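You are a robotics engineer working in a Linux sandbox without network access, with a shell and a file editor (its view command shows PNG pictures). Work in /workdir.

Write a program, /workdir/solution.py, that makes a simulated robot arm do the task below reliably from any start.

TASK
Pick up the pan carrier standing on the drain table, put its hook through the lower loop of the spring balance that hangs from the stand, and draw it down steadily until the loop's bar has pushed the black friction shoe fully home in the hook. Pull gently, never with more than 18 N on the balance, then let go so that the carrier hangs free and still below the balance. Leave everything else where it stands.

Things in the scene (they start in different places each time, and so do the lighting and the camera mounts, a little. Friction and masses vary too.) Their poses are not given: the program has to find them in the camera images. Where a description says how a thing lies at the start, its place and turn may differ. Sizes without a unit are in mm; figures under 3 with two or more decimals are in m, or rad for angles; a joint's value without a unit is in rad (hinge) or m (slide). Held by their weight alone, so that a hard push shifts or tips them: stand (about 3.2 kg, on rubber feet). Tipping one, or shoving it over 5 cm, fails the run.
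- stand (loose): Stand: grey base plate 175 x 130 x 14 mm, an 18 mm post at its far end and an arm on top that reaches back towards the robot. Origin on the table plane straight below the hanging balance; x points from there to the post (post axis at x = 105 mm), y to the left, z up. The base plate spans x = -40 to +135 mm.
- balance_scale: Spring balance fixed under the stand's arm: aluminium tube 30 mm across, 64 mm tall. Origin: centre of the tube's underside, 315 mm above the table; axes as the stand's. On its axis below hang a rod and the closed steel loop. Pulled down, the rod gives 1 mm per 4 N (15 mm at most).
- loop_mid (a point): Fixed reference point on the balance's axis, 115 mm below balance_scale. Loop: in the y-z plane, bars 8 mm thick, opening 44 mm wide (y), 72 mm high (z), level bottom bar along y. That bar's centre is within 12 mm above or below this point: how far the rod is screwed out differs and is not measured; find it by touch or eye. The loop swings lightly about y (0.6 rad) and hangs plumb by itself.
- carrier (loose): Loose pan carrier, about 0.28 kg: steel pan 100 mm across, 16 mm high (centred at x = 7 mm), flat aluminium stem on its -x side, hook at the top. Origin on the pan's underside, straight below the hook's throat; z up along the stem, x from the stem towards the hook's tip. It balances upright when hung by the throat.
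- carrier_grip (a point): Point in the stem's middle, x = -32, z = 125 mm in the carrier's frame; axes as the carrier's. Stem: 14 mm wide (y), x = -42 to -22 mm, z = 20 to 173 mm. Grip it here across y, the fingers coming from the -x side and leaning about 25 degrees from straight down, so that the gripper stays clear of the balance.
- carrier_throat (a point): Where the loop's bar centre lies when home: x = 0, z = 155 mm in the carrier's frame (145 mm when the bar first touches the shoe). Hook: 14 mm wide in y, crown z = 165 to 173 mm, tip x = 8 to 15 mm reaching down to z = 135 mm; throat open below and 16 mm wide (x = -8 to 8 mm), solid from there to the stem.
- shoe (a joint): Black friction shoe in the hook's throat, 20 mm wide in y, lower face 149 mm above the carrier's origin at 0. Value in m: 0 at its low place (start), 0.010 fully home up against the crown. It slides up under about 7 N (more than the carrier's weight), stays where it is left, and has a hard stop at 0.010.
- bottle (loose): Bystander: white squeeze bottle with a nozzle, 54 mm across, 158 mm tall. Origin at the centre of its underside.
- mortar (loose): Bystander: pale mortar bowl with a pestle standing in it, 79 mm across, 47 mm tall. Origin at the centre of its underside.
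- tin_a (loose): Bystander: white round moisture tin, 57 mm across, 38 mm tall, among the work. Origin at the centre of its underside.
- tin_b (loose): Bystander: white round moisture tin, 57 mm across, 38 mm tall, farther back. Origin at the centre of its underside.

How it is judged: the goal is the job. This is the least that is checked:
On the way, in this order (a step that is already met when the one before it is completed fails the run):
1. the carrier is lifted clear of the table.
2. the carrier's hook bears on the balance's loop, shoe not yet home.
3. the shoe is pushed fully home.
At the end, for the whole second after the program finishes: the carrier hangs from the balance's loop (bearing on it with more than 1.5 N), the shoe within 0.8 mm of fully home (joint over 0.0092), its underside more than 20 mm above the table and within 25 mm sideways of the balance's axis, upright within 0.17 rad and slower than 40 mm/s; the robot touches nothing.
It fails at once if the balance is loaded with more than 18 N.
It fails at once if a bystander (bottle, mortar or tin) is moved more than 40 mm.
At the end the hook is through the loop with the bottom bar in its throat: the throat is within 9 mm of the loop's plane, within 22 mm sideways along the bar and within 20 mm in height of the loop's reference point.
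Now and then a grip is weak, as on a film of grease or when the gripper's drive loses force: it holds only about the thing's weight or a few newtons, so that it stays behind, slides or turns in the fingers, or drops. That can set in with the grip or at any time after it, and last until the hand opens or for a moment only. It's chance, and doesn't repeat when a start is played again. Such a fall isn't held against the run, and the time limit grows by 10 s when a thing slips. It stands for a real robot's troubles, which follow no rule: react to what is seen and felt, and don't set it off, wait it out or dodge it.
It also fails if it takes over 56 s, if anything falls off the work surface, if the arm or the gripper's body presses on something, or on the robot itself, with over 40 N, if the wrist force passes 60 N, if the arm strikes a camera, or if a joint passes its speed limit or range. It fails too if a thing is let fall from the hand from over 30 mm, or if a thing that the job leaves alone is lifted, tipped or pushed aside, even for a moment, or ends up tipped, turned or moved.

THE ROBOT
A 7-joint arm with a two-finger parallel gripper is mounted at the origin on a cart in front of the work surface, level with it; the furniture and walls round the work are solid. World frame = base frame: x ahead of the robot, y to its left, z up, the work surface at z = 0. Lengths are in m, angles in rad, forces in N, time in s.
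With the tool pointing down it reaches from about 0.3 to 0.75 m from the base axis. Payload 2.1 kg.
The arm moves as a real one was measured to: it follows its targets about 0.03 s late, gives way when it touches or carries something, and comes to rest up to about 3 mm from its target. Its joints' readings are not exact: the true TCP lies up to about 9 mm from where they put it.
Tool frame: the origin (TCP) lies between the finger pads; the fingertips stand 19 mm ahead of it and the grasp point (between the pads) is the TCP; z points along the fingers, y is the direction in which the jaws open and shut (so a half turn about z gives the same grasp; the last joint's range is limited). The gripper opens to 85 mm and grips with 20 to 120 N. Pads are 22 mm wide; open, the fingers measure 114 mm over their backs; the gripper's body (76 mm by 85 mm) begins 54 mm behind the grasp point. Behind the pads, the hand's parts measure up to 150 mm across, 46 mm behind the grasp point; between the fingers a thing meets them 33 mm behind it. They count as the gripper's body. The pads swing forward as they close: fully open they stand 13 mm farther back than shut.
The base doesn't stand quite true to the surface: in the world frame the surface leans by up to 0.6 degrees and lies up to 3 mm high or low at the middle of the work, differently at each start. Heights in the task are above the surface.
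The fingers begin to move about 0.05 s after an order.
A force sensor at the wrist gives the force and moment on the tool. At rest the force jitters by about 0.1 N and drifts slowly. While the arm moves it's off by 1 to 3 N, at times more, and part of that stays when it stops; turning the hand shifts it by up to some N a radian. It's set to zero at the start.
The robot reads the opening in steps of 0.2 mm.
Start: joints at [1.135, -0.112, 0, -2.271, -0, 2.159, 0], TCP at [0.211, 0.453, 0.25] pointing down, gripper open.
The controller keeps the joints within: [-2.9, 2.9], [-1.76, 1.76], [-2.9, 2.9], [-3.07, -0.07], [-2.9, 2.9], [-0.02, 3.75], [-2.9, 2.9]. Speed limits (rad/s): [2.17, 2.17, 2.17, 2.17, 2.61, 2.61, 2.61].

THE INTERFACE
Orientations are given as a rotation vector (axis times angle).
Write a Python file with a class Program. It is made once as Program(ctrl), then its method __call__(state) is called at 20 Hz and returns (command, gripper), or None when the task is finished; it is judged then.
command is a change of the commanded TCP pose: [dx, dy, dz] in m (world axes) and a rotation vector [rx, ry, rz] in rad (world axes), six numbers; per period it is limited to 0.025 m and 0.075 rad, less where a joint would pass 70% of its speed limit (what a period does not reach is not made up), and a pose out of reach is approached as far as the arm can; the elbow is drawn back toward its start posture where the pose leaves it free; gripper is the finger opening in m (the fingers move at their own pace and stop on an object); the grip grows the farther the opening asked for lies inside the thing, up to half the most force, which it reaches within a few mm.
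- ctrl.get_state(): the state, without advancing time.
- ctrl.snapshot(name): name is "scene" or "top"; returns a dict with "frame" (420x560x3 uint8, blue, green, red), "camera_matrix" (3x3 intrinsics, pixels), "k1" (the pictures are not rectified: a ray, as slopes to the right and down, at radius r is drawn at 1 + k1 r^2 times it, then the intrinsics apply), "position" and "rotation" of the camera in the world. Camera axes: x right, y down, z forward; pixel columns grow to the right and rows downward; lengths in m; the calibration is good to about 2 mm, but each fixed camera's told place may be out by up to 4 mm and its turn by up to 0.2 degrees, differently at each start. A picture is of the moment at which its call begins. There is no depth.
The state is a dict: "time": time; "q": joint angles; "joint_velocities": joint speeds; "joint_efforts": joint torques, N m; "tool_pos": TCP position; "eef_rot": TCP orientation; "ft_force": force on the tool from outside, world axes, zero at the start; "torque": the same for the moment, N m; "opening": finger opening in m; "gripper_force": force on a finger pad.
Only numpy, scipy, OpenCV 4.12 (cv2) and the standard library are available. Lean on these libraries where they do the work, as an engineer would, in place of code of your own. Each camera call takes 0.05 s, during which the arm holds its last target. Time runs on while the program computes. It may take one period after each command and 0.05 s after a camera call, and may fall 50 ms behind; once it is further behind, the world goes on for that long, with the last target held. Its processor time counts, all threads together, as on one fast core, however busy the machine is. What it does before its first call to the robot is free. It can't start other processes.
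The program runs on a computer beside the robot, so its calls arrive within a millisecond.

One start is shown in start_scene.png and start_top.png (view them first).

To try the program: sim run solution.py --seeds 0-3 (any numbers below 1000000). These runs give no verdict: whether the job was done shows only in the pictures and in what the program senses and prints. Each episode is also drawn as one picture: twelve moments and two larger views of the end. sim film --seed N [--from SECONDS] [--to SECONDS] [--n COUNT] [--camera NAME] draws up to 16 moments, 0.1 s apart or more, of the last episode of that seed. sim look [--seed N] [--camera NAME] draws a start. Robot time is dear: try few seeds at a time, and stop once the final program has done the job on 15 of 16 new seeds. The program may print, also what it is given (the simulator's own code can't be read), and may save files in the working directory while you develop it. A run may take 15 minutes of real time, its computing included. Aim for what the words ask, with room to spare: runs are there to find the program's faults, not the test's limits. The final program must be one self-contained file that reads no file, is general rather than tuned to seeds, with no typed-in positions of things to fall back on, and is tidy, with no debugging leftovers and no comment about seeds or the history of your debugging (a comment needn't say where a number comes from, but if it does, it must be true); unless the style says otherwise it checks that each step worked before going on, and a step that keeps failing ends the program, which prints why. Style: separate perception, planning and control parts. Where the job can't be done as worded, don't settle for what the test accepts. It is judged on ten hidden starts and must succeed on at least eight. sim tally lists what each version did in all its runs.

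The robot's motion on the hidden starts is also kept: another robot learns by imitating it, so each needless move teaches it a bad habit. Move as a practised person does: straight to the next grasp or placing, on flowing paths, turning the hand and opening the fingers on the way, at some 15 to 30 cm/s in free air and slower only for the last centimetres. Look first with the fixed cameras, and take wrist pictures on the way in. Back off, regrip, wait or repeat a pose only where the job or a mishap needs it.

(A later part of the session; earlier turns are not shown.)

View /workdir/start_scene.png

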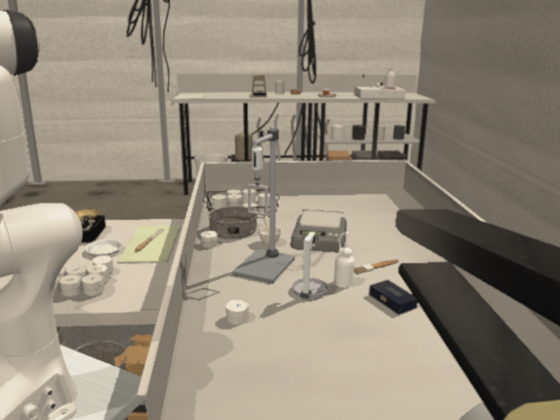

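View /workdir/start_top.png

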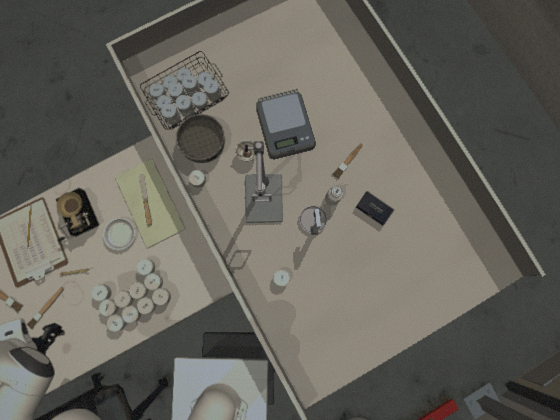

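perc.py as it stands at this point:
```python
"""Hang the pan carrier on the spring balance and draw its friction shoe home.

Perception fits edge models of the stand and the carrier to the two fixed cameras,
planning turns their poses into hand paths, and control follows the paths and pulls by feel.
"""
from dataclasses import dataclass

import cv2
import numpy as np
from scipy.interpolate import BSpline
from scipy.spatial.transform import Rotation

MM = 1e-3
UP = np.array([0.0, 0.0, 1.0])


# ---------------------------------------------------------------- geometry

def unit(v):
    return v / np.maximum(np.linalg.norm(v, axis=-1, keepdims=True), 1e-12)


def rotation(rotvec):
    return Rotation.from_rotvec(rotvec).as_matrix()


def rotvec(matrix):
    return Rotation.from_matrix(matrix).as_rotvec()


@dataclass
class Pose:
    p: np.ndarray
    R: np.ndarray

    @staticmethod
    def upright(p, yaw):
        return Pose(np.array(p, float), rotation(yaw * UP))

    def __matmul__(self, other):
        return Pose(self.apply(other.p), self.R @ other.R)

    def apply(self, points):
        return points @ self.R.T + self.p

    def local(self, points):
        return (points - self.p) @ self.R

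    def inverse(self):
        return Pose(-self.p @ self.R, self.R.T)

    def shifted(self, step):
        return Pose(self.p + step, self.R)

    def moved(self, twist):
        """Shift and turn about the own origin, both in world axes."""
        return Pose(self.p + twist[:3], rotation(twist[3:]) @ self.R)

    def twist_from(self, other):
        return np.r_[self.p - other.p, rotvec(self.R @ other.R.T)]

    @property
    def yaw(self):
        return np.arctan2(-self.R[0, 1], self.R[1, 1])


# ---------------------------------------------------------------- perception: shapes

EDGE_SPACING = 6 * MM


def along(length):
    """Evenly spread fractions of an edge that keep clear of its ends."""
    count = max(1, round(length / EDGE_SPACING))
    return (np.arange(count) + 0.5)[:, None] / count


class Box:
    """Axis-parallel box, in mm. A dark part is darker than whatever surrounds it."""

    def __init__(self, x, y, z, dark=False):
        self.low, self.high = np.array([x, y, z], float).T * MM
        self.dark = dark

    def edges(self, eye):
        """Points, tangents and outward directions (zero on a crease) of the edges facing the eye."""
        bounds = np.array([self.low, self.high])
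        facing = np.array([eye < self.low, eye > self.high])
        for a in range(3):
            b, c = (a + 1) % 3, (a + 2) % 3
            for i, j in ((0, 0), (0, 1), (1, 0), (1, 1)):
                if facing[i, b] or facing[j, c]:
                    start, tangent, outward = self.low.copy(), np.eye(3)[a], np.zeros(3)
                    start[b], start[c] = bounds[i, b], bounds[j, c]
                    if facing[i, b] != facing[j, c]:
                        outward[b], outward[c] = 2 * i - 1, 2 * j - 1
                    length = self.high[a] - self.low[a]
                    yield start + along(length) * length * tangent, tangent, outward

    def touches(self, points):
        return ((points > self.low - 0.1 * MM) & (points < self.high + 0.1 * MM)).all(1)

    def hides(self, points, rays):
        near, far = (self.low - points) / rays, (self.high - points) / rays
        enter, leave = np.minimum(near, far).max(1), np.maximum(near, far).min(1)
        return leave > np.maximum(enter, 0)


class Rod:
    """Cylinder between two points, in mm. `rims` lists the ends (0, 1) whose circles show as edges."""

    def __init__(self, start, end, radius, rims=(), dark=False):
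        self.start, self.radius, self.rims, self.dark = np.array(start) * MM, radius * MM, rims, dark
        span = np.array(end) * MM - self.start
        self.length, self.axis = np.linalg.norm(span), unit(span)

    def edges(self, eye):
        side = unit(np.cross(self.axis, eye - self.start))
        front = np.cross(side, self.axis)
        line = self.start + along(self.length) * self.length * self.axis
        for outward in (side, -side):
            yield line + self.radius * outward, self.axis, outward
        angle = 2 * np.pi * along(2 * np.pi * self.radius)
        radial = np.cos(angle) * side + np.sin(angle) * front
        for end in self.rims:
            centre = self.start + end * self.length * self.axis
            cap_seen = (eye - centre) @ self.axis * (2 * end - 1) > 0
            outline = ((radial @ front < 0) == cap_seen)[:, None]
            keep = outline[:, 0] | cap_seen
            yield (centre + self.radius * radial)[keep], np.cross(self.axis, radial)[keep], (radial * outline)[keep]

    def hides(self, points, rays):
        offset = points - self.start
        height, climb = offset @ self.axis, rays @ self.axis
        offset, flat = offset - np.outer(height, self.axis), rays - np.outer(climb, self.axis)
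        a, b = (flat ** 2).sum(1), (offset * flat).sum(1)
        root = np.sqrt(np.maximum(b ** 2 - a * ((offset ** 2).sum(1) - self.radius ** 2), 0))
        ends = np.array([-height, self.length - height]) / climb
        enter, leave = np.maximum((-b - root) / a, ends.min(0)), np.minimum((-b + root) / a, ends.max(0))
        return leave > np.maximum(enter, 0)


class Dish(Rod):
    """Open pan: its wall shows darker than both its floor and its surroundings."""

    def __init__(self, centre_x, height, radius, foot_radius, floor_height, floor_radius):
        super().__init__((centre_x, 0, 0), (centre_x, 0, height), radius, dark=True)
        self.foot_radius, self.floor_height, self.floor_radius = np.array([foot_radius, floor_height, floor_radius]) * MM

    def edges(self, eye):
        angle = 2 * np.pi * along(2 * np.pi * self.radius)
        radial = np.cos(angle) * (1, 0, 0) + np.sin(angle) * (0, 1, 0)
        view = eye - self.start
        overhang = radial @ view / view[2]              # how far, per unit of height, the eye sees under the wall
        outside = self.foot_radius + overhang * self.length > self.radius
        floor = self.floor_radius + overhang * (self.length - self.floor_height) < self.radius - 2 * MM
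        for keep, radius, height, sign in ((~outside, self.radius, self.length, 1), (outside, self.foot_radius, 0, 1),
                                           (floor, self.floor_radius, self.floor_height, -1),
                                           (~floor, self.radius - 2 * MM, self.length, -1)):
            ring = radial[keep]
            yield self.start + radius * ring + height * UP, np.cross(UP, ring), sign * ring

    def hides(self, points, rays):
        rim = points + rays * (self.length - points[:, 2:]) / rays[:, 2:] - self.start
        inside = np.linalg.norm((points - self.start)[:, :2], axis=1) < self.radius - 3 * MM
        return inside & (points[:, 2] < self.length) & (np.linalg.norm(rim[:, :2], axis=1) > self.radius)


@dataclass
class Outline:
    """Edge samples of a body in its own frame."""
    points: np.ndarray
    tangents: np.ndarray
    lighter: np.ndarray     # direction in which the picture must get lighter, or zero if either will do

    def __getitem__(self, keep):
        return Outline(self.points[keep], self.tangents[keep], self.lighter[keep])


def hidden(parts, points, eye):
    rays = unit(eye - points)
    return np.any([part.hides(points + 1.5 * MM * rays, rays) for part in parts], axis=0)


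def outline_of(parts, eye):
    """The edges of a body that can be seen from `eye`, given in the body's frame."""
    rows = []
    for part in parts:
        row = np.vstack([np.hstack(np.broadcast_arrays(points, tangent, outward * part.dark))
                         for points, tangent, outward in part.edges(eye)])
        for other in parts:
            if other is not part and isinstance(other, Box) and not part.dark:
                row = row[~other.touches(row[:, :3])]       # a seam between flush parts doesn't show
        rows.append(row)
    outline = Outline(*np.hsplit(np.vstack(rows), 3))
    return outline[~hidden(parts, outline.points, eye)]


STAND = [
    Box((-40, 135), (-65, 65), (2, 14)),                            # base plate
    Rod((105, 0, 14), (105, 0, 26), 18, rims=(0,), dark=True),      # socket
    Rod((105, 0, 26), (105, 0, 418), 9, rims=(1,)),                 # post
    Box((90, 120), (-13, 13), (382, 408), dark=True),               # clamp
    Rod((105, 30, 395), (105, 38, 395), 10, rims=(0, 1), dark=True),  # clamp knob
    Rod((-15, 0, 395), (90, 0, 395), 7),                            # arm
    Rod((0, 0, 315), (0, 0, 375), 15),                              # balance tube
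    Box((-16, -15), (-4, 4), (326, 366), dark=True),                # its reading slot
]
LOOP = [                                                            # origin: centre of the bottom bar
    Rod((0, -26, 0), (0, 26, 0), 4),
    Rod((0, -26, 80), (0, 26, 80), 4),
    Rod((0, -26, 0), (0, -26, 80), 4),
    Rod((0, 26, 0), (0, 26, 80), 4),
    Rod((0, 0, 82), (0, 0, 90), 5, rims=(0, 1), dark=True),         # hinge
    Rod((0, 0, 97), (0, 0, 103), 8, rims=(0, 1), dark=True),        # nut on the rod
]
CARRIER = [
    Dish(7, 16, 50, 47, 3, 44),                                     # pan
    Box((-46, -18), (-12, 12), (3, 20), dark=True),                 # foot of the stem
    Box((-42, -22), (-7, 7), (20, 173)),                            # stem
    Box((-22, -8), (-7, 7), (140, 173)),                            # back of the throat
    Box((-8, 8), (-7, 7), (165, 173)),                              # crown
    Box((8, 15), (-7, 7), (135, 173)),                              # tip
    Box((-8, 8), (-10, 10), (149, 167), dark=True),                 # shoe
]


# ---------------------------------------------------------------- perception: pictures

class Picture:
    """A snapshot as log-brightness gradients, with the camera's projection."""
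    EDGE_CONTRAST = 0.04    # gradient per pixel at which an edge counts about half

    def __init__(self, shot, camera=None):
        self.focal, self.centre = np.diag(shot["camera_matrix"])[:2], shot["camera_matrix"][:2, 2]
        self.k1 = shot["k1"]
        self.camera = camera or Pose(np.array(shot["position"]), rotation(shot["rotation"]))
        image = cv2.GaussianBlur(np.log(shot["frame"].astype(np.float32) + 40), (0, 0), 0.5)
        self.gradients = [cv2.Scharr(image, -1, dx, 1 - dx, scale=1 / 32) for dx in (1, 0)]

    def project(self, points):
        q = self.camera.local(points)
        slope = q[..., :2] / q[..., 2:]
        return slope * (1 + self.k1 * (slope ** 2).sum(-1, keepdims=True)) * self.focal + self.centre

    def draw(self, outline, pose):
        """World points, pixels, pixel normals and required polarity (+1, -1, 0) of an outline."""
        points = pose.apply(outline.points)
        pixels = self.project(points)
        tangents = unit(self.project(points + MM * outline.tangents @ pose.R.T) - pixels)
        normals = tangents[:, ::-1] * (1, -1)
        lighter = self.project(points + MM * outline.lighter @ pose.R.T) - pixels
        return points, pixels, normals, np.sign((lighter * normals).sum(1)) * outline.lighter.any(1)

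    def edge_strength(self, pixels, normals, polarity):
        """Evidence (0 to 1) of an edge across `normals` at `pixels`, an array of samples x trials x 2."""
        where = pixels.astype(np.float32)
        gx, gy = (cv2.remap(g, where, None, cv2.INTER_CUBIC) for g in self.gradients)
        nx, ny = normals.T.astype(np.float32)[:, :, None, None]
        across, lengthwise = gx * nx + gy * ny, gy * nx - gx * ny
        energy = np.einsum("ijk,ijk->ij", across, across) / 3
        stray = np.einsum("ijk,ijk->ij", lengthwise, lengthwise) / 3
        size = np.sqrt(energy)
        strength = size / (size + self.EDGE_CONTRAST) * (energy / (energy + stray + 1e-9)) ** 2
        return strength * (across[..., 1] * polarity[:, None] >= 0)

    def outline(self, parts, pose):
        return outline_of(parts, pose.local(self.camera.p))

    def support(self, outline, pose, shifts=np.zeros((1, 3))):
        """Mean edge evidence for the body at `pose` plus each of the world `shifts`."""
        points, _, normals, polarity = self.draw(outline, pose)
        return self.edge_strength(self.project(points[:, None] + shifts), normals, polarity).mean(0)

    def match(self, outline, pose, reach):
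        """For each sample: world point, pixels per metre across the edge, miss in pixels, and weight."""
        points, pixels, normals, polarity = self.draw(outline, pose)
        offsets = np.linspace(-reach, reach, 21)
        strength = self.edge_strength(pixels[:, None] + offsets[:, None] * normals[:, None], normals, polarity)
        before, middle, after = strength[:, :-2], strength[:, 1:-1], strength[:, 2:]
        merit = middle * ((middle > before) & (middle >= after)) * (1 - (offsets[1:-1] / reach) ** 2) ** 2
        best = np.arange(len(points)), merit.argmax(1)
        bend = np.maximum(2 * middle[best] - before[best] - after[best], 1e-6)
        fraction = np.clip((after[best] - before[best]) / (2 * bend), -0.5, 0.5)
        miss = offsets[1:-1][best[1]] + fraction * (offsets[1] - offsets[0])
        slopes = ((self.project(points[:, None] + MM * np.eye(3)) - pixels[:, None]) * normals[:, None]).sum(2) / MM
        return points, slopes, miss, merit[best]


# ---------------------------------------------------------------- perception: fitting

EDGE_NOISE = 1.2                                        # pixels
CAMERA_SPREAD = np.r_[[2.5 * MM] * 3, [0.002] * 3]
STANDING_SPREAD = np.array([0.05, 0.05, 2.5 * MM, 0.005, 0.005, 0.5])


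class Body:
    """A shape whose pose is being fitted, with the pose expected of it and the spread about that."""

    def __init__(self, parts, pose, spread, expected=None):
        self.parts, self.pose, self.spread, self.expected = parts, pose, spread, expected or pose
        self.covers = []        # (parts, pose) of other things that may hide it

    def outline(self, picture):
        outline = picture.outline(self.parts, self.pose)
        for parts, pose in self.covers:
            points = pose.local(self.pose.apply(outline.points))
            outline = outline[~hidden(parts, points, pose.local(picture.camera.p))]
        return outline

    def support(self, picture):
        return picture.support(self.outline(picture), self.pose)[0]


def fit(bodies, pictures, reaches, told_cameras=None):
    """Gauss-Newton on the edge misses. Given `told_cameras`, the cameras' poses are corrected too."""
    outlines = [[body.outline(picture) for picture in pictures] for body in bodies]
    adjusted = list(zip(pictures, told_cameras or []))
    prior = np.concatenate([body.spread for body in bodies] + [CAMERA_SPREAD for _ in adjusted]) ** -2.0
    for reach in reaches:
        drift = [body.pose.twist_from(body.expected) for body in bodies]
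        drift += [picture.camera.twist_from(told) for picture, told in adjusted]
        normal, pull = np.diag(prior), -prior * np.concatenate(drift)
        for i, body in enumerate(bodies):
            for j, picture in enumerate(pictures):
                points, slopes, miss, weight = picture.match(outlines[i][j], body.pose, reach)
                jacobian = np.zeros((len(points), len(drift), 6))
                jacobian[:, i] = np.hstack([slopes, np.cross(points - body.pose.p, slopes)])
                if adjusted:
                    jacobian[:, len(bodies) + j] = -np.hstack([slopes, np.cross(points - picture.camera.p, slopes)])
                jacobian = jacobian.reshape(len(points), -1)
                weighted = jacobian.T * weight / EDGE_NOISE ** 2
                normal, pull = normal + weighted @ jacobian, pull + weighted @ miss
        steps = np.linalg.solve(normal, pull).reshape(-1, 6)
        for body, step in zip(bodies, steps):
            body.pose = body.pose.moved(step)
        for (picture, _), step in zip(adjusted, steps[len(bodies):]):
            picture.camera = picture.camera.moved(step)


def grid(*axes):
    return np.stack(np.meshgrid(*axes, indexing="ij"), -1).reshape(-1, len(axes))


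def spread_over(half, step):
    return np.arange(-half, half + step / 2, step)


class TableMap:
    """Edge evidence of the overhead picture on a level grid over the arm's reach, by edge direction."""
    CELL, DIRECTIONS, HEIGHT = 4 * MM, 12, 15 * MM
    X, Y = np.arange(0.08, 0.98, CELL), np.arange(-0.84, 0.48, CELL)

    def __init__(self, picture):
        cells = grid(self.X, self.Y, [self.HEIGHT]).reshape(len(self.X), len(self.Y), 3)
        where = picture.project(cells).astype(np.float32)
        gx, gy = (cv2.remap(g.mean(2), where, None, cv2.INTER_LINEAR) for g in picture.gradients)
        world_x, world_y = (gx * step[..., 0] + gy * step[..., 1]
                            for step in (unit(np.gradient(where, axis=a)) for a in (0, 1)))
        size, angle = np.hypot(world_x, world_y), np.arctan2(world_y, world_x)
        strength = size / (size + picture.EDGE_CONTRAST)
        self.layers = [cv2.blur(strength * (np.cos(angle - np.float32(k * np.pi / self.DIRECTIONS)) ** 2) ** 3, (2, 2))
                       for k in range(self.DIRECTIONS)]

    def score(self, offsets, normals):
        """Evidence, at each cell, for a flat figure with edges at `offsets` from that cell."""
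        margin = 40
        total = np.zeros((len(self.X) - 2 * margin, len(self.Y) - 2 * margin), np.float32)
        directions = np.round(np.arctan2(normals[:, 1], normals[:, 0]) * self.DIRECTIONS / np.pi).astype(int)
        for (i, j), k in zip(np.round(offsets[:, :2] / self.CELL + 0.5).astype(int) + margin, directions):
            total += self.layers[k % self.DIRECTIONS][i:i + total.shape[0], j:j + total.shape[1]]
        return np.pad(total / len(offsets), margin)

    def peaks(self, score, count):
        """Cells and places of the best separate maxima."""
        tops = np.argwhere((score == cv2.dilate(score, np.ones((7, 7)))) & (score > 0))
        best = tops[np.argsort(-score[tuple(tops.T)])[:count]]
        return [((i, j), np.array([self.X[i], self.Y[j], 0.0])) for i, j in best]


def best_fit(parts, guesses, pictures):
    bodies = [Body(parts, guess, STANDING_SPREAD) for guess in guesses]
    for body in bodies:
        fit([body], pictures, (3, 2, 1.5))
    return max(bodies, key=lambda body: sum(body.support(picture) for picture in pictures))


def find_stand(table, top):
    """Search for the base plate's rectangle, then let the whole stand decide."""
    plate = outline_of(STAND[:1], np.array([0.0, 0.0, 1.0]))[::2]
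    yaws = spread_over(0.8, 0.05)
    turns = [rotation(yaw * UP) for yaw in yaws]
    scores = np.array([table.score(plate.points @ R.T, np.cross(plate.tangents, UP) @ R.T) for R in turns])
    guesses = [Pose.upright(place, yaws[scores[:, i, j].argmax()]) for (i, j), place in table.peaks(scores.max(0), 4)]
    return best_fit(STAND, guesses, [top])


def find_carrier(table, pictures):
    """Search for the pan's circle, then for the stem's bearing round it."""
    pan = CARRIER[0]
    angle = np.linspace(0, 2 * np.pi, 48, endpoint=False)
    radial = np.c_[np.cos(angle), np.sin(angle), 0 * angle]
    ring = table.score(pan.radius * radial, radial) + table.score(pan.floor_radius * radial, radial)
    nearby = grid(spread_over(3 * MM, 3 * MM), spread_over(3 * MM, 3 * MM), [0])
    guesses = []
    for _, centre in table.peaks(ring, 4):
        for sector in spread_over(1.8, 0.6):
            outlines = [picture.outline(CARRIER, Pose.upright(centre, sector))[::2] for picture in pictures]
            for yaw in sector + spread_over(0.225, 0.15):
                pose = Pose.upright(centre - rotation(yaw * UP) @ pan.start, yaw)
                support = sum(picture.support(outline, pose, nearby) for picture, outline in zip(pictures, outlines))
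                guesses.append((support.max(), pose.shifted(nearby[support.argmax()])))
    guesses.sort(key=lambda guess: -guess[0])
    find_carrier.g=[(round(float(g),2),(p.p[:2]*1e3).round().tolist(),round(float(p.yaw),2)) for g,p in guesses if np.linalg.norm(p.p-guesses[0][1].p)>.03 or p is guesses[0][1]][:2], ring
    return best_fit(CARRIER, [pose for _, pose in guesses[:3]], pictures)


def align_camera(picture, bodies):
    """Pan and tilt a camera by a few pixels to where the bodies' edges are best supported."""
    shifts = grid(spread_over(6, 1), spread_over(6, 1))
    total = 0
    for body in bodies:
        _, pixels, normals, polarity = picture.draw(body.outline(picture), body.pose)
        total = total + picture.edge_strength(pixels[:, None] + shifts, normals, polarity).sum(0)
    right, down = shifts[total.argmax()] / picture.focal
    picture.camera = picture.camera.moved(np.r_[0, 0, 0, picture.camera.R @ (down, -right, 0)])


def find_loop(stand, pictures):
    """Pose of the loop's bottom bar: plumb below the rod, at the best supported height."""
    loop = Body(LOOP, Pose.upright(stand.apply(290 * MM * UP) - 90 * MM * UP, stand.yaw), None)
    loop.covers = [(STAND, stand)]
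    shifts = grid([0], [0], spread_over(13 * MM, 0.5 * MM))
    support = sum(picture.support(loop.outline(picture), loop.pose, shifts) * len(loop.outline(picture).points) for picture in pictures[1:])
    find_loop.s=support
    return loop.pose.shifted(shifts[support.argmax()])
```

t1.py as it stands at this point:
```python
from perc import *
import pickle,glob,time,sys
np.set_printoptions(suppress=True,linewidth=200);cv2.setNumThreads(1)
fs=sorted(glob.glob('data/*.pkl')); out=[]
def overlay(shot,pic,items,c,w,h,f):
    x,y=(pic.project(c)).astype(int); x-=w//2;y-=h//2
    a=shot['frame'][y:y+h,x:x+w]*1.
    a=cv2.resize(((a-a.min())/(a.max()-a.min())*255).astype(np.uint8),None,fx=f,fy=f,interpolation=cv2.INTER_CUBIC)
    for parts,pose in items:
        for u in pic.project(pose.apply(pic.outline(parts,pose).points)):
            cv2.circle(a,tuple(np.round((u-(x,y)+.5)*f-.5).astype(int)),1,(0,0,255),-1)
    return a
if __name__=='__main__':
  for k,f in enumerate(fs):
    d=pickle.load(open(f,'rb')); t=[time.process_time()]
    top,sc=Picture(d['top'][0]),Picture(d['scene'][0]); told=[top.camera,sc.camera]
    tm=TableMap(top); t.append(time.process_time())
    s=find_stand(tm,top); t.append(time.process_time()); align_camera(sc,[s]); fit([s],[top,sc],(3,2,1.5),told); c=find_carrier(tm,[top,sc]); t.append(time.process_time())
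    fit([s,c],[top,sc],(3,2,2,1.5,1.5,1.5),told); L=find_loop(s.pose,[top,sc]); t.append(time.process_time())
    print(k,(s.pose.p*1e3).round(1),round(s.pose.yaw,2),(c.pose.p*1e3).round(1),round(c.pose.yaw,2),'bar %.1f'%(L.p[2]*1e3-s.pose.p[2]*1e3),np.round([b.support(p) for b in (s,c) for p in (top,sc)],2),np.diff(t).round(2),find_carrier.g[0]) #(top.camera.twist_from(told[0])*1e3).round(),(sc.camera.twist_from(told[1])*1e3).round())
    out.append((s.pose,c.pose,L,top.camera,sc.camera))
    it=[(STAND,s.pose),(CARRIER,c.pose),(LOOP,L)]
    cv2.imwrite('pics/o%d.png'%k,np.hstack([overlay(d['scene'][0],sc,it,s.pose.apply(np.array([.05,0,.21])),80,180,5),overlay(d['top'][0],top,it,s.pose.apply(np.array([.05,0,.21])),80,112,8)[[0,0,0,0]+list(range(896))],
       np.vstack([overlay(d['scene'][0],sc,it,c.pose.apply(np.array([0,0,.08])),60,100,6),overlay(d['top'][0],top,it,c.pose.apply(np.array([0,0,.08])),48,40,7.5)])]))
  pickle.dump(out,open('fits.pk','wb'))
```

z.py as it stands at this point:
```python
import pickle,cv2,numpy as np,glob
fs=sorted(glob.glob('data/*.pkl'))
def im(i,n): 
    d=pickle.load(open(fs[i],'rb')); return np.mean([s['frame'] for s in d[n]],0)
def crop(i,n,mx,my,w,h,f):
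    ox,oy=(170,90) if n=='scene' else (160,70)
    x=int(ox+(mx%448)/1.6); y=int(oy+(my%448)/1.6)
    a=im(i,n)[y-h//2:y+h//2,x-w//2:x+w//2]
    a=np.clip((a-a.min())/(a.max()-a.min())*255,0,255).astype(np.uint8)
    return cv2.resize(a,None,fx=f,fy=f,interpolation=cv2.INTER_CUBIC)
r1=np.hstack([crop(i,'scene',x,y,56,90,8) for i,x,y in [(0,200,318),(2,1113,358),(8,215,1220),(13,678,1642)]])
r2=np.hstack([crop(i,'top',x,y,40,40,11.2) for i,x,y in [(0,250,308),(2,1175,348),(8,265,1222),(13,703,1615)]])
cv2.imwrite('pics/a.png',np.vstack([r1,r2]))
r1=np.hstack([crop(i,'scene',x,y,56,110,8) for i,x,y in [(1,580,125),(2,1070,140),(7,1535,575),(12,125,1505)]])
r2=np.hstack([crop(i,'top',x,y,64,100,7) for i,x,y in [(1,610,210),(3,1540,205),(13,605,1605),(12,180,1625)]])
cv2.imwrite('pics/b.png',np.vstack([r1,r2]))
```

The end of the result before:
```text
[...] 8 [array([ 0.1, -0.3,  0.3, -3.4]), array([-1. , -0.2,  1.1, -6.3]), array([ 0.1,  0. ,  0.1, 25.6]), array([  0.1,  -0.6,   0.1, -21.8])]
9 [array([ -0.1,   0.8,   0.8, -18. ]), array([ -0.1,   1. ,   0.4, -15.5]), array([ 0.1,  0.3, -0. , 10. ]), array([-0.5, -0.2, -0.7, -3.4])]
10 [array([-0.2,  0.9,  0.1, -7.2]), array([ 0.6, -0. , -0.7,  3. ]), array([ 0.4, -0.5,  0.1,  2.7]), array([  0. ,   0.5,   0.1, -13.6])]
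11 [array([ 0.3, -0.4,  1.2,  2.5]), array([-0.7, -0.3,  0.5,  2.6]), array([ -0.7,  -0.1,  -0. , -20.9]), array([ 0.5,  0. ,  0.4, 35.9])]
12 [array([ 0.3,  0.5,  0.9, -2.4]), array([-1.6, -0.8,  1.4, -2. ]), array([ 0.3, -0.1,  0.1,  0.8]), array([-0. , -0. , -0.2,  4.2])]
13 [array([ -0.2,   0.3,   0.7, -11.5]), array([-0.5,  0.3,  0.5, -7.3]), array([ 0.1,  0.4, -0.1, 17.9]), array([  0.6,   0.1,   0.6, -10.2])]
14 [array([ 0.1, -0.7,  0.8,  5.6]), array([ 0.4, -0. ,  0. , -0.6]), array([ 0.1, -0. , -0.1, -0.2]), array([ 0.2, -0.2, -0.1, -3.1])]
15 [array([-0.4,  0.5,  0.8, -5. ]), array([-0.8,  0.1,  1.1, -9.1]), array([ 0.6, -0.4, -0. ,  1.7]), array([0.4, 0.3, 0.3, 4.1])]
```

```bash
cd /workdir; python3 - <<'E'
s=open('perc.py').read()
s=s.replace("(105, 0, 26), 18,","(105, 0, 26), 19,").replace("Box((90, 120), (-13, 13), (382, 408)","Box((91, 119), (-13, 13), (381, 409)").replace("(90, 0, 395), 7)","(91, 0, 395), 6)").replace("(105, 38, 395), 10, rims=(0, 1), dark=True),  #","(105, 38, 395), 9, rims=(0, 1), dark=True),   #").replace("(-16, -15), (-4, 4), (326, 366)","(-15, -14), (-4, 4), (328, 368)")
s=s.replace("Dish(7, 16, 50, 47, 3, 44), ","Dish(7, 16, 50, 6, 44),     ").replace("Box((-46, -18), (-12, 12), (3, 20)","Box((-45, -19), (-12, 12), (3, 22)").replace("(-7, 7), (20, 173)","(-7, 7), (22, 173)").replace("(140, 173)","(141, 173)").replace("(149, 167)","(149, 169)")
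s=s.replace("radius, foot_radius, floor_height","radius, floor_height").replace("self.foot_radius, self.floor_height, self.floor_radius = np.array([foot_radius, floor_height, floor_radius]) * MM","self.floor_height, self.floor_radius = floor_height * MM, floor_radius * MM").replace("outside = self.foot_radius + overhang * self.length > self.radius","outside = overhang > 0").replace("self.foot_radius","self.radius")
a=s.index('class TableMap'); b=s.index('def find_carrier')
s=s[:a]+'''class LevelMap:
    """Edge evidence of the overhead picture, by edge direction, on a level grid over the arm's reach."""
    CELL, DIRECTIONS, MARGIN = 4 * MM, 12, 36
    X, Y = np.arange(0.14, 0.98, CELL), np.arange(-0.84, 0.48, CELL)

    def __init__(self, picture, height):
        cells = grid(self.X, self.Y, [height]).reshape(len(self.X), len(self.Y), 3)
        where = picture.project(cells).astype(np.float32)
        gx, gy = (cv2.remap(g, where, None, cv2.INTER_LINEAR) for g in picture.gradients)
        wx, wy = (gx * step[..., :1] + gy * step[..., 1:] for step in (unit(np.gradient(where, axis=a)) for a in (0, 1)))
        xx, yy, xy = (np.einsum("ijk,ijk->ij", a, b) / 3 for a, b in ((wx, wx), (wy, wy), (wx, wy)))
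        size, angle = np.sqrt(xx + yy), np.arctan2(2 * xy, xx - yy) / 2
        strength = size / (size + picture.EDGE_CONTRAST / 2)
        alignments = (np.cos(angle - np.float32(k * np.pi / self.DIRECTIONS)) ** 2 for k in range(self.DIRECTIONS))
        self.layers = [cv2.blur(strength * a * a * a, (2, 2)) for a in alignments]

    def score(self, offsets, normals):
        """Evidence, at each cell, for a flat figure with edges at `offsets` from that cell."""
        total = np.zeros((len(self.X) - 2 * self.MARGIN, len(self.Y) - 2 * self.MARGIN), np.float32)
        directions = np.round(np.arctan2(normals[:, 1], normals[:, 0]) * self.DIRECTIONS / np.pi).astype(int)
        for (i, j), k in zip(np.ceil(offsets[:, :2] / self.CELL).astype(int) + self.MARGIN, directions):
            total += self.layers[k % self.DIRECTIONS][i:i + total.shape[0], j:j + total.shape[1]]
        return total / len(offsets)

    def outline_score(self, outline, yaw):
        turn = rotation(yaw * UP)
        return self.score(outline.points @ turn.T, np.cross(outline.tangents, UP) @ turn.T)

    def peaks(self, score, count):
        """Cells and places of the best separate maxima."""
        tops = np.argwhere(score == cv2.dilate(score, np.ones((7, 7))))
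        best = tops[np.argsort(-score[tuple(tops.T)])[:count]]
        return [((i, j), np.array([self.X[i + self.MARGIN], self.Y[j + self.MARGIN], 0.0])) for i, j in best]


def best_fit(parts, guesses, pictures):
    bodies = [Body(parts, guess, STANDING_SPREAD) for guess in guesses]
    for body in bodies:
        fit([body], pictures, (3, 2, 1.5))
    return max(bodies, key=lambda body: sum(body.support(picture) for picture in pictures))


def find_stand(table, top):
    """Search the overhead picture for the base plate together with the arm above it."""
    arm_level = LevelMap(top, 400 * MM)
    plate, arm = outline_of(STAND[:1], 10 * UP)[::2], outline_of(STAND[3:6], 10 * UP)
    arm = arm[np.abs(arm.tangents[:, 2]) < 0.5]
    yaws = spread_over(0.8, 0.05)
    scores = np.array([table.outline_score(plate, yaw) + arm_level.outline_score(arm, yaw) for yaw in yaws])
    guesses = [Pose.upright(place, yaws[scores[:, i, j].argmax()]) for (i, j), place in table.peaks(scores.max(0), 3)]
    find_stand.g=[(round(float(scores.max(0)[c]),2),(p[:2]*1e3).round().tolist()) for c,p in table.peaks(scores.max(0), 3)]
    return best_fit(STAND, guesses, [top])


'''+s[b:]
s=s.replace("table.peaks(ring, 4)","table.peaks(ring, 3)")
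open('perc.py','w').write(s)
s=open('t1.py').read().replace("TableMap(top)","LevelMap(top,.015)").replace("find_carrier.g[0])","find_stand.g[:2],[round(float(find_carrier.g[1][c]),2) for c,p in tm.peaks(find_carrier.g[1],3)]); curves.append(find_loop.s)").replace("out=[]","out=[];curves=[]")
s+='''
  im=np.full((800,1200,3),255,np.uint8)
  for k,c in enumerate(curves):
    cv2.polylines(im,[np.c_[np.arange(len(c))*5+k%4*300+10,k//4*200+195-c*2.5].astype(np.int32)],False,(0,0,0))
  cv2.imwrite('pics/c.png',im)
'''
open('t1.py','w').write(s)
E
OMP_NUM_THREADS=1 python3 t1.py
cat > kin.py <<'E'
import numpy as np
DH=[(0,.333,0),(0,0,-1),(0,.316,1),(.0825,0,1),(-.0825,.384,-1),(0,0,1),(.088,0,1)]
def fk(q):
    T=np.eye(4); out=[]
    for (a,d,al),t in zip(DH,q):
        ca,sa=(1,0) if al==0 else (0,al); c,s=np.cos(t),np.sin(t)
        T=T@np.array([[c,-s,0,a],[s*ca,c*ca,-sa,-d*sa],[s*sa,c*sa,ca,d*ca],[0,0,0,1]]); out.append(T)
    return out
if __name__=='__main__':
    import pickle; from scipy.spatial.transform import Rotation as R
    st=pickle.load(open('data/s000.pkl','rb'))['state']; T=fk(st['q'])[-1]
    print((st['tool_pos']-T[:3,3])@T[:3,:3], (T[:3,:3].T@R.from_rotvec(st['eef_rot']).as_matrix()).round(3))
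E
python3 kin.py
```

View /workdir/pics/c.png

```text
[-2.44945582e-17 -4.73372360e-16  2.61400000e-01] [[ 1. -0.  0.]
 [-0.  1. -0.]
 [-0.  0.  1.]]
Traceback (most recent call last):
  File "/workdir/t1.py", line 18, in <module>
    s=find_stand(tm,top); t.append(time.process_time()); align_camera(sc,[s]); fit([s],[top,sc],(3,2,1.5),told); c=find_carrier(tm,[top,sc]); t.append(time.process_time())
  File "/workdir/perc.py", line 397, in find_stand
    scores = np.array([table.outline_score(plate, yaw) + arm_level.outline_score(arm, yaw) for yaw in yaws])
                       ~~~~~~~~~~~~~~~~~~~^^^^^^^^^^^^
  File "/workdir/perc.py", line 375, in outline_score
    return self.score(outline.points @ turn.T, np.cross(outline.tangents, UP) @ turn.T)
           ~~~~~~~~~~^^^^^^^^^^^^^^^^^^^^^^^^^^^^^^^^^^^^^^^^^^^^^^^^^^^^^^^^^^^^^^^^^^
  File "/workdir/perc.py", line 370, in score
    total += self.layers[k % self.DIRECTIONS][i:i + total.shape[0], j:j + total.shape[1]]
ValueError: operands could not be broadcast together with shapes (138,258) (137,258) (138,258)
```

```text
The path /workdir/pics/c.png does not exist. Please provide a valid path.
```

```bash
cd /workdir; sed -i 's/4 \* MM, 12, 36/4 * MM, 12, 39/; s/np.arange(0.14, 0.98, CELL), np.arange(-0.84, 0.48, CELL)/np.arange(0.12, 1.0, CELL), np.arange(-0.85, 0.5, CELL)/' perc.py; OMP_NUM_THREADS=1 python3 t1.py
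```

View /workdir/pics/c.png

```text
0 [623.  -50.8   0.2] 0.23 [ 464.3 -316.6    0.8] -0.5 bar 200.5 [0.6  0.53 0.44 0.56] [0.03 0.09 0.23 0.04] [(1.02, [620.0, -50.0]), (0.98, [612.0, 50.0])] [1.11, 0.93, 0.76]
1 [ 619.1 -104.7    2.2] -0.18 [ 542.1 -451.4   -1.6] -0.85 bar 201.0 [0.51 0.5  0.38 0.43] [0.02 0.09 0.23 0.04] [(0.89, [620.0, -102.0]), (0.78, [740.0, 78.0])] [0.83, 0.72, 0.7]
2 [ 675.6 -147.7    0.3] -0.08 [ 400.6 -369.1   -0.5] -0.87 bar 212.5 [0.6  0.61 0.47 0.56] [0.02 0.09 0.23 0.04] [(1.07, [672.0, -150.0]), (0.76, [728.0, -154.0])] [1.09, 0.91, 0.7]
3 [ 605.2 -178.7    1.3] -0.23 [ 507.9 -393.9   -0.4] -0.84 bar 192.5 [0.58 0.59 0.42 0.56] [0.02 0.08 0.22 0.04] [(1.05, [604.0, -178.0]), (0.84, [284.0, -162.0])] [1.0, 0.76, 0.69]
4 [558.8 -93.2   1.7] -0.26 [ 490.5 -293.1    0.5] -0.11 bar 204.5 [0.57 0.52 0.41 0.42] [0.02 0.09 0.23 0.04] [(0.99, [556.0, -94.0]), (0.71, [284.0, -154.0])] [1.07, 0.69, 0.66]
5 [ 598.9 -139.7    1.3] 0.24 [ 494.5 -375.2   -0.4] -0.17 bar 203.5 [0.6  0.5  0.47 0.46] [0.02 0.08 0.22 0.04] [(1.1, [600.0, -138.0]), (0.74, [840.0, 162.0])] [0.99, 0.7, 0.66]
6 [ 528.6 -103.     0.5] -0.06 [ 598.8 -284.9    0. ] -0.69 bar 210.5 [0.63 0.56 0.49 0.53] [0.02 0.09 0.22 0.04] [(1.11, [528.0, -102.0]), (0.78, [296.0, -158.0])] [1.1, 0.96, 0.73]
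7 [ 633.  -190.7    0.6] -0.36 [ 564.2 -334.9    0.9] -0.5 bar 193.0 [0.56 0.52 0.45 0.52] [0.02 0.08 0.24 0.04] [(1.04, [632.0, -190.0]), (0.82, [288.0, -154.0])] [1.16, 1.0, 0.78]
8 [656.6 -38.4   0.7] -0.01 [ 446.8 -356.9   -0.7] -0.46 bar 190.5 [0.61 0.56 0.44 0.59] [0.02 0.09 0.22 0.05] [(0.98, [656.0, -34.0]), (0.76, [832.0, 178.0])] [1.02, 0.99, 0.71]
9 [ 657.  -122.9   -1.4] -0.21 [ 512.8 -223.1   -0.4] -0.89 bar 192.0 [0.57 0.46 0.36 0.47] [0.02 0.09 0.23 0.04] [(1.03, [656.0, -122.0]), (0.81, [692.0, 54.0])] [1.01, 0.78, 0.75]
10 [ 621.2 -174.9    0. ] -0.16 [ 505.3 -352.    -1.4] -0.82 bar 207.5 [0.58 0.53 0.4  0.49] [0.02 0.08 0.2  0.04] [(1.0, [620.0, -174.0]), (0.76, [840.0, 134.0])] [1.02, 0.79, 0.74]
11 [590.7 -77.9   1.4] 0.31 [ 668.7 -221.9    0. ] 0.21 bar 213.0 [0.6  0.56 0.54 0.56] [0.02 0.08 0.22 0.04] [(1.13, [596.0, -78.0]), (0.81, [752.0, 114.0])] [1.07, 0.97, 0.73]
12 [ 469.6 -172.9    1.5] -0.38 [ 453.5 -421.8   -2.5] -0.4 bar 193.5 [0.55 0.61 0.52 0.58] [0.02 0.08 0.21 0.04] [(1.0, [472.0, -170.0]), (0.77, [840.0, 138.0])] [1.09, 1.05, 0.69]
13 [ 499.7 -129.3    1.5] -0.02 [ 558.4 -330.     0. ] -0.93 bar 197.5 [0.57 0.54 0.42 0.58] [0.02 0.08 0.22 0.04] [(1.06, [500.0, -130.0]), (0.82, [284.0, -162.0])] [1.04, 1.02, 0.72]
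14 [ 494.9 -183.9   -0.7] 0.07 [ 456.1 -501.9   -1.4] -0.66 bar 194.0 [0.56 0.55 0.49 0.38] [0.02 0.08 0.2  0.04] [(1.09, [496.0, -182.0]), (0.77, [292.0, -158.0])] [0.99, 0.72, 0.67]
15 [ 601.6 -140.1    0.6] -0.27 [ 602.9 -338.1   -1.4] -0.5 bar 202.0 [0.62 0.61 0.44 0.6 ] [0.02 0.08 0.2  0.04] [(1.03, [600.0, -138.0]), (0.9, [836.0, 174.0])] [1.08, 1.04, 0.71]
```

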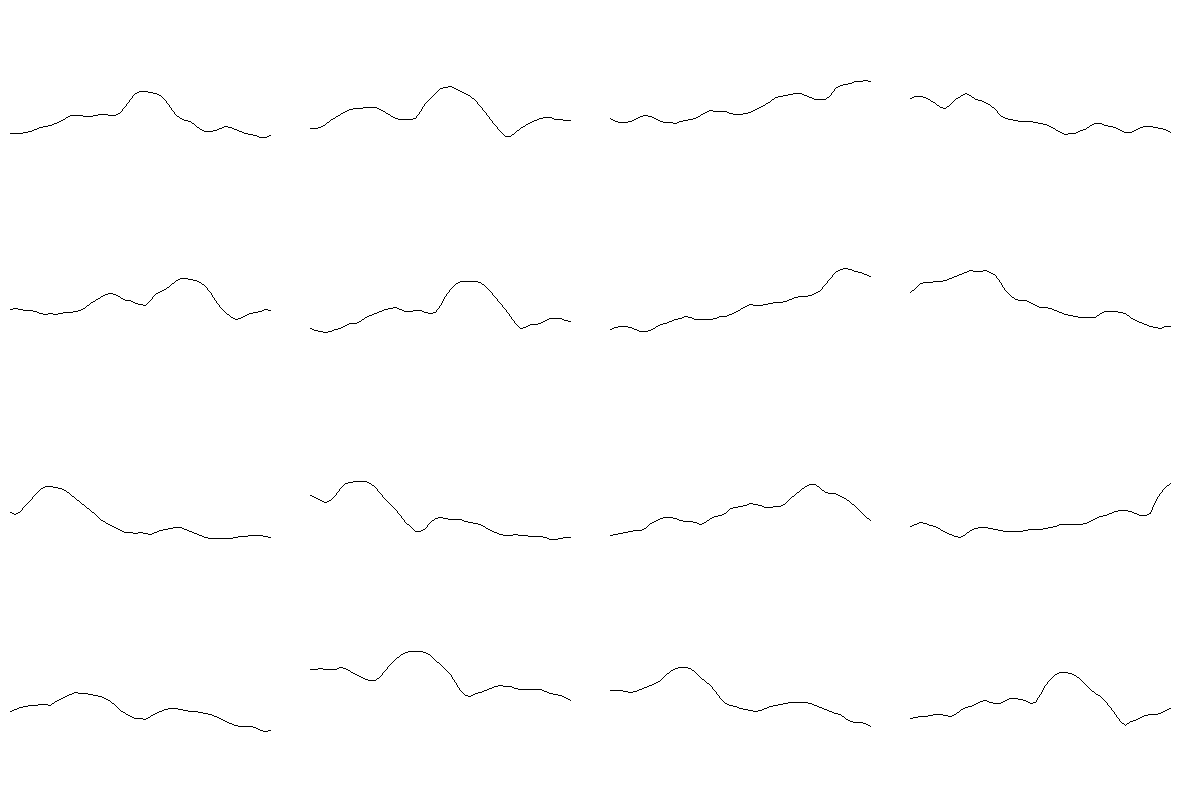

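```bash
cd /workdir; cat > ctl0.py <<'E'


# ---------------------------------------------------------------- planning
PERIOD = 0.05
def hand_in_carrier(lean, height=128*MM):
    return Pose(np.array([-32*MM,0,height]), rotation([0,np.pi-lean,0])@rotation([0,0,np.pi]))

def path(poses, speed=0.3, gain=0.6, brake=0.35):
    ref=poses[-1]
    control=np.array([p.twist_from(ref) for p in poses]); k=min(3,len(poses)-1)
    knots=np.r_[[0]*k,np.linspace(0,1,len(poses)-k+1),[1]*k]
    curve=BSpline(knots,control,k)(np.linspace(0,1,300))
    d=np.diff(curve,axis=0); ds=np.maximum(np.linalg.norm(d[:,:3],axis=1),0.3*np.linalg.norm(d[:,3:],axis=1))+1e-9
    s=np.r_[0,np.cumsum(ds)]
    v=np.minimum(speed,np.sqrt(2*np.minimum(gain*s,brake*(s[-1]-s))))
    t=np.r_[0,np.cumsum(2*ds/(v[1:]+v[:-1]))]
    tt=np.arange(1,t[-1]/PERIOD+1)*PERIOD
    return [ref.moved(np.array([np.interp(x,t,c) for c in curve.T])) for x in tt]

class Program:
    def __init__(s,ctrl):
        s.ctrl=ctrl; s.script=s.run(); s.log=[]; s.shots={}; s.tag=''
    def __call__(s,st):
        s.st=st; s.hand=Pose(st['tool_pos'],rotation(st['eef_rot']))
        c=next(s.script,None)
        s.log.append((s.tag,st,c,s.goal))
        if c is None:
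            import pickle; pickle.dump((s.log,s.shots,s.info),open('/workdir/log0.pk','wb'))
        return c
    def step(s,goal,gain=0.25):
        err=(s.goal.twist_from(s.hand)*0.4+s.prev.twist_from(s.hand)*0.6)
        d=goal.twist_from(s.goal)+gain*err; s.prev=s.goal; s.goal=goal
        yield d,s.jaw
    def follow(s,ps,gain=0.25):
        for p in ps: yield from s.step(p,gain)
    def snap(s,tag):
        s.shots[tag]=(s.st,[s.ctrl.snapshot(n) for n in ('top','scene')]); return s.shots[tag][1]
    def run(s):
        s.goal=s.prev=s.hand; s.jaw=0.085
        top,sc=[Picture(x) for x in s.snap('start')]; told=[top.camera,sc.camera]
        tm=LevelMap(top,.015); S=find_stand(tm,top); align_camera(sc,[S]); fit([S],[top,sc],(3,2,1.5),told); C=find_carrier(tm,[top,sc])
        fit([S,C],[top,sc],(3,2,2,1.5,1.5,1.5),told); L=find_loop(S.pose,[top,sc])
        s.info=[(x.p,x.R) for x in (S.pose,C.pose,L,top.camera,sc.camera)]
        G=hand_in_carrier(np.radians(25)); car=Pose.upright(C.pose.p,C.pose.yaw); g=car@G
        s.jaw=0.06; s.tag='reach'
        via=Pose.upright([0.45,0.1,0.15],0.2)@G
        yield from s.follow(path([s.hand,via,g.shifted(-0.18*g.R[:,2]),g.shifted(-0.08*g.R[:,2]),g]),0)
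        s.tag='settle'; yield from s.follow([g]*4)
        s.tag='close'; s.jaw=0; yield from s.follow([g]*16,0)
        s.snap('grip')
        pre=L@Pose.upright([-0.05,0,-0.116],0)@G
        s.tag='carry'
        yield from s.follow(path([g,g.shifted(0.05*UP),g.shifted(0.09*UP),pre.shifted(-0.05*L.R[:,0]),pre],0.22),0)
        s.tag='settle2'; yield from s.follow([pre]*8)
        shots=s.snap('pre'); pics=[Picture(x,c.camera) for x,c in zip(shots,(top,sc))]
        B=Body(CARRIER,s.hand@G.inverse(),np.array([.008,.008,.008,.015,.015,.02]))
        B.covers=[(STAND,S.pose),(LOOP,L)]
        sh=grid(*[spread_over(.012,.003)]*3); sup=sum(p.support(B.outline(p),B.pose,sh) for p in pics)
        B.pose=B.pose.shifted(sh[sup.argmax()]); fit([B],pics,(2.5,2,1.5,1.5))
        print('inhand',(B.pose.twist_from(B.expected)*1e3).round(1),[B.support(p) for p in pics])
        s.info.append((B.pose.p,B.pose.R))
        off=B.pose.apply(.145*UP)-B.expected.apply(.145*UP)
        ins=(L@Pose.upright([0,0,-0.116],0)@G).shifted(-off)
        s.tag='insert'; yield from s.follow(path([pre,pre.shifted(-off+.01*L.R[:,0]),ins],0.1))
        s.tag='settle3'; yield from s.follow([ins]*6)
        s.snap('in'); f0=s.st['ft_force'][2]; s.tag='pull'; z0=s.hand.p[2]
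        while s.st['ft_force'][2]-f0<12 and z0-s.hand.p[2]<0.05:
            yield from s.step(s.goal.shifted(-UP*(0.0006 if s.st['ft_force'][2]-f0<8 else 0.0003)),0)
        s.tag='hold'; yield from s.follow([s.goal]*6,0); s.snap('home')
        s.tag='relax'
        while s.st['ft_force'][2]-f0>3.2: yield from s.step(s.goal.shifted(UP*0.0004),0)
        yield from s.follow([s.goal]*4,0)
        s.tag='open'; s.jaw=0.05; yield from s.follow([s.goal]*12,0)
        s.tag='leave'; yield from s.follow(path([s.goal,s.goal.shifted(-0.07*L.R[:,0]+0.02*UP)],0.2),0)
        for i in range(3):
            s.snap('end%d'%i); yield from s.follow([s.goal]*2,0)
E
cat perc.py ctl0.py > dev0.py; sim run dev0.py --seeds 0
cat > lg.py <<'E'
from dev0 import *
import pickle
np.set_printoptions(suppress=True,linewidth=220,precision=2)
log,shots,info=pickle.load(open('log0.pk','rb'))
E
ls pics | grep -v '^o'
```

```text
seed 0: ran (19.36 s, 0.26 s of it while the program computed)
  peaks (forces smoothed over 0.04 s; joint_speed as a share of its limit): {'wrist_N': 9.27, 'joint_speed': 0.43}
  printed:
    inhand [-1.8  0.9  4.9 -5.  13.1 -1.8] [np.float32(0.22985362), np.float32(0.38686407)]
seed 0 drawn, picture: /workdir/pics/film_17_0.png
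1 run
a.png
b.png
c.png
film_17_0.png
look_1.png
m_scene.png
m_top.png
z0.png
z1.png
```

View /workdir/pics/film_17_0.png

```bash
cd /workdir; cat >> lg.py <<'E'
for i,(tag,st,c,g) in enumerate(log):
    if tag=='reach' and i%5 or tag in('carry','leave','insert') and i%2: continue
    h=Pose(st['tool_pos'],rotation(st['eef_rot']))
    print('%5.2f %-7s'%(st['time'],tag),(h.p*1e3).round(1),(g.twist_from(h)*1e3).round(1),st['ft_force'],(st['torque']).round(2),'%.1f %.0f'%(st['opening']*1e3,st['gripper_force']),st['q'] if tag in('reach','carry') else '')
E
python3 lg.py | sed 's/  */ /g'
cat > sh.py <<'E'
from dev0 import *
import pickle
from t1 import overlay
log,shots,info=pickle.load(open('log0.pk','rb')); S,C,L,ct,cs,B=[Pose(*x) for x in info]
rows=[]
for j,c in enumerate((ct,cs)):
    rows.append(np.hstack([overlay(shots[t][1][j],Picture(shots[t][1][j],c),[(CARRIER,B)] if t=='pre' else [],(C if t=='grip' else B).apply(.13*UP),70,110 if j else 80,6) for t in ('grip','pre','in','end2')]))
cv2.imwrite('pics/a.png',np.vstack(rows))
E
python3 sh.py
```

View /workdir/pics/a.png

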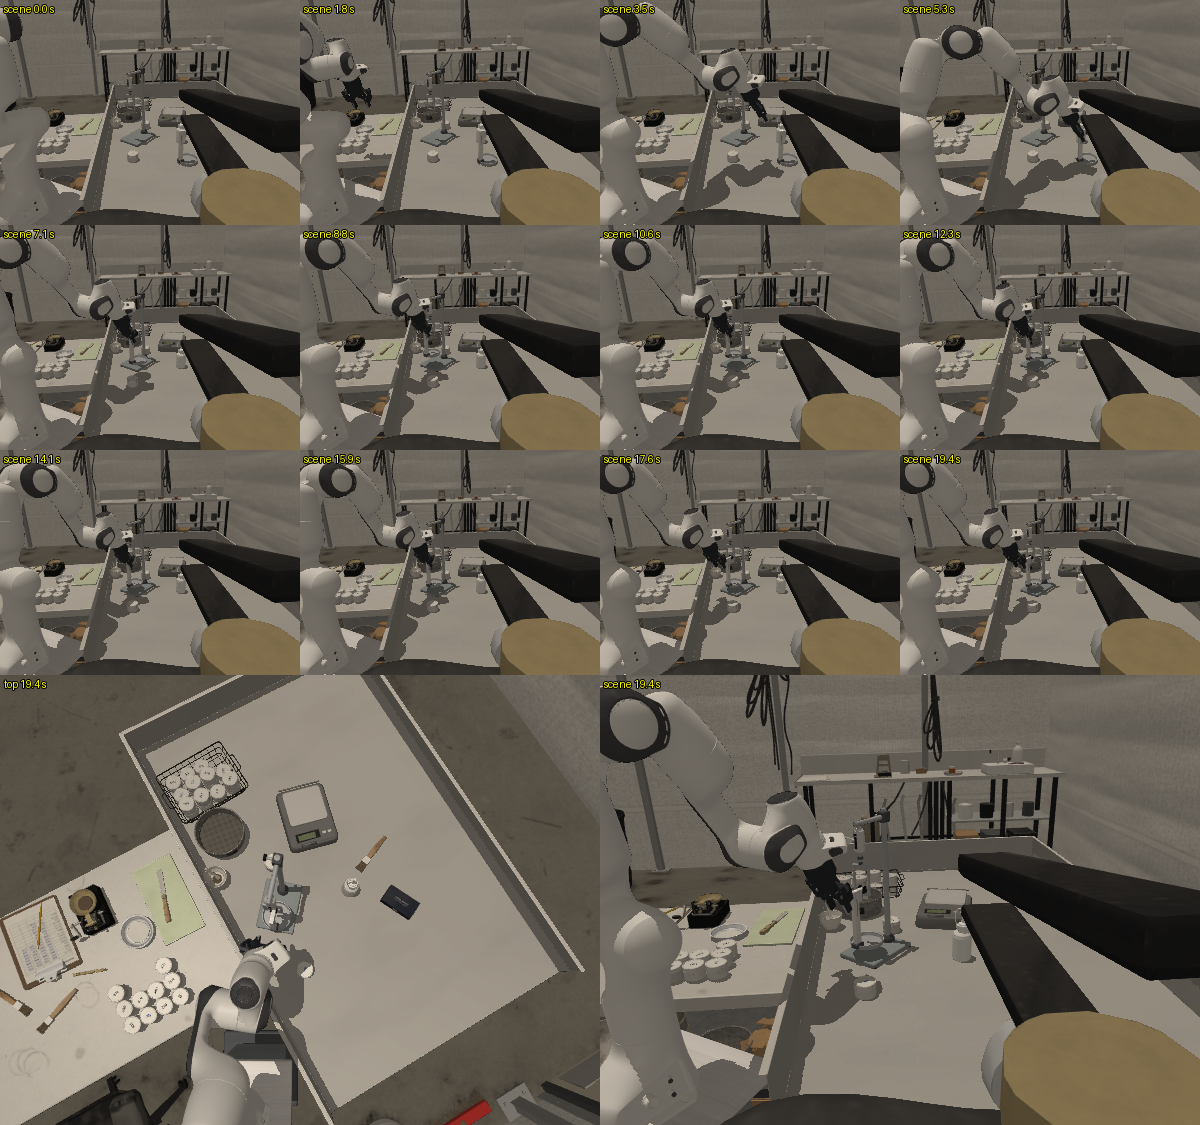

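```text
Traceback (most recent call last):
  File "/workdir/lg.py", line 4, in <module>
    log,shots,info=pickle.load(open('log0.pk','rb'))
                   ~~~~~~~~~~~^^^^^^^^^^^^^^^^^^^^^^
ModuleNotFoundError: No module named 'program'
Traceback (most recent call last):
  File "/workdir/sh.py", line 4, in <module>
    log,shots,info=pickle.load(open('log0.pk','rb')); S,C,L,ct,cs,B=[Pose(*x) for x in info]
                   ~~~~~~~~~~~^^^^^^^^^^^^^^^^^^^^^^
ModuleNotFoundError: No module named 'program'
```

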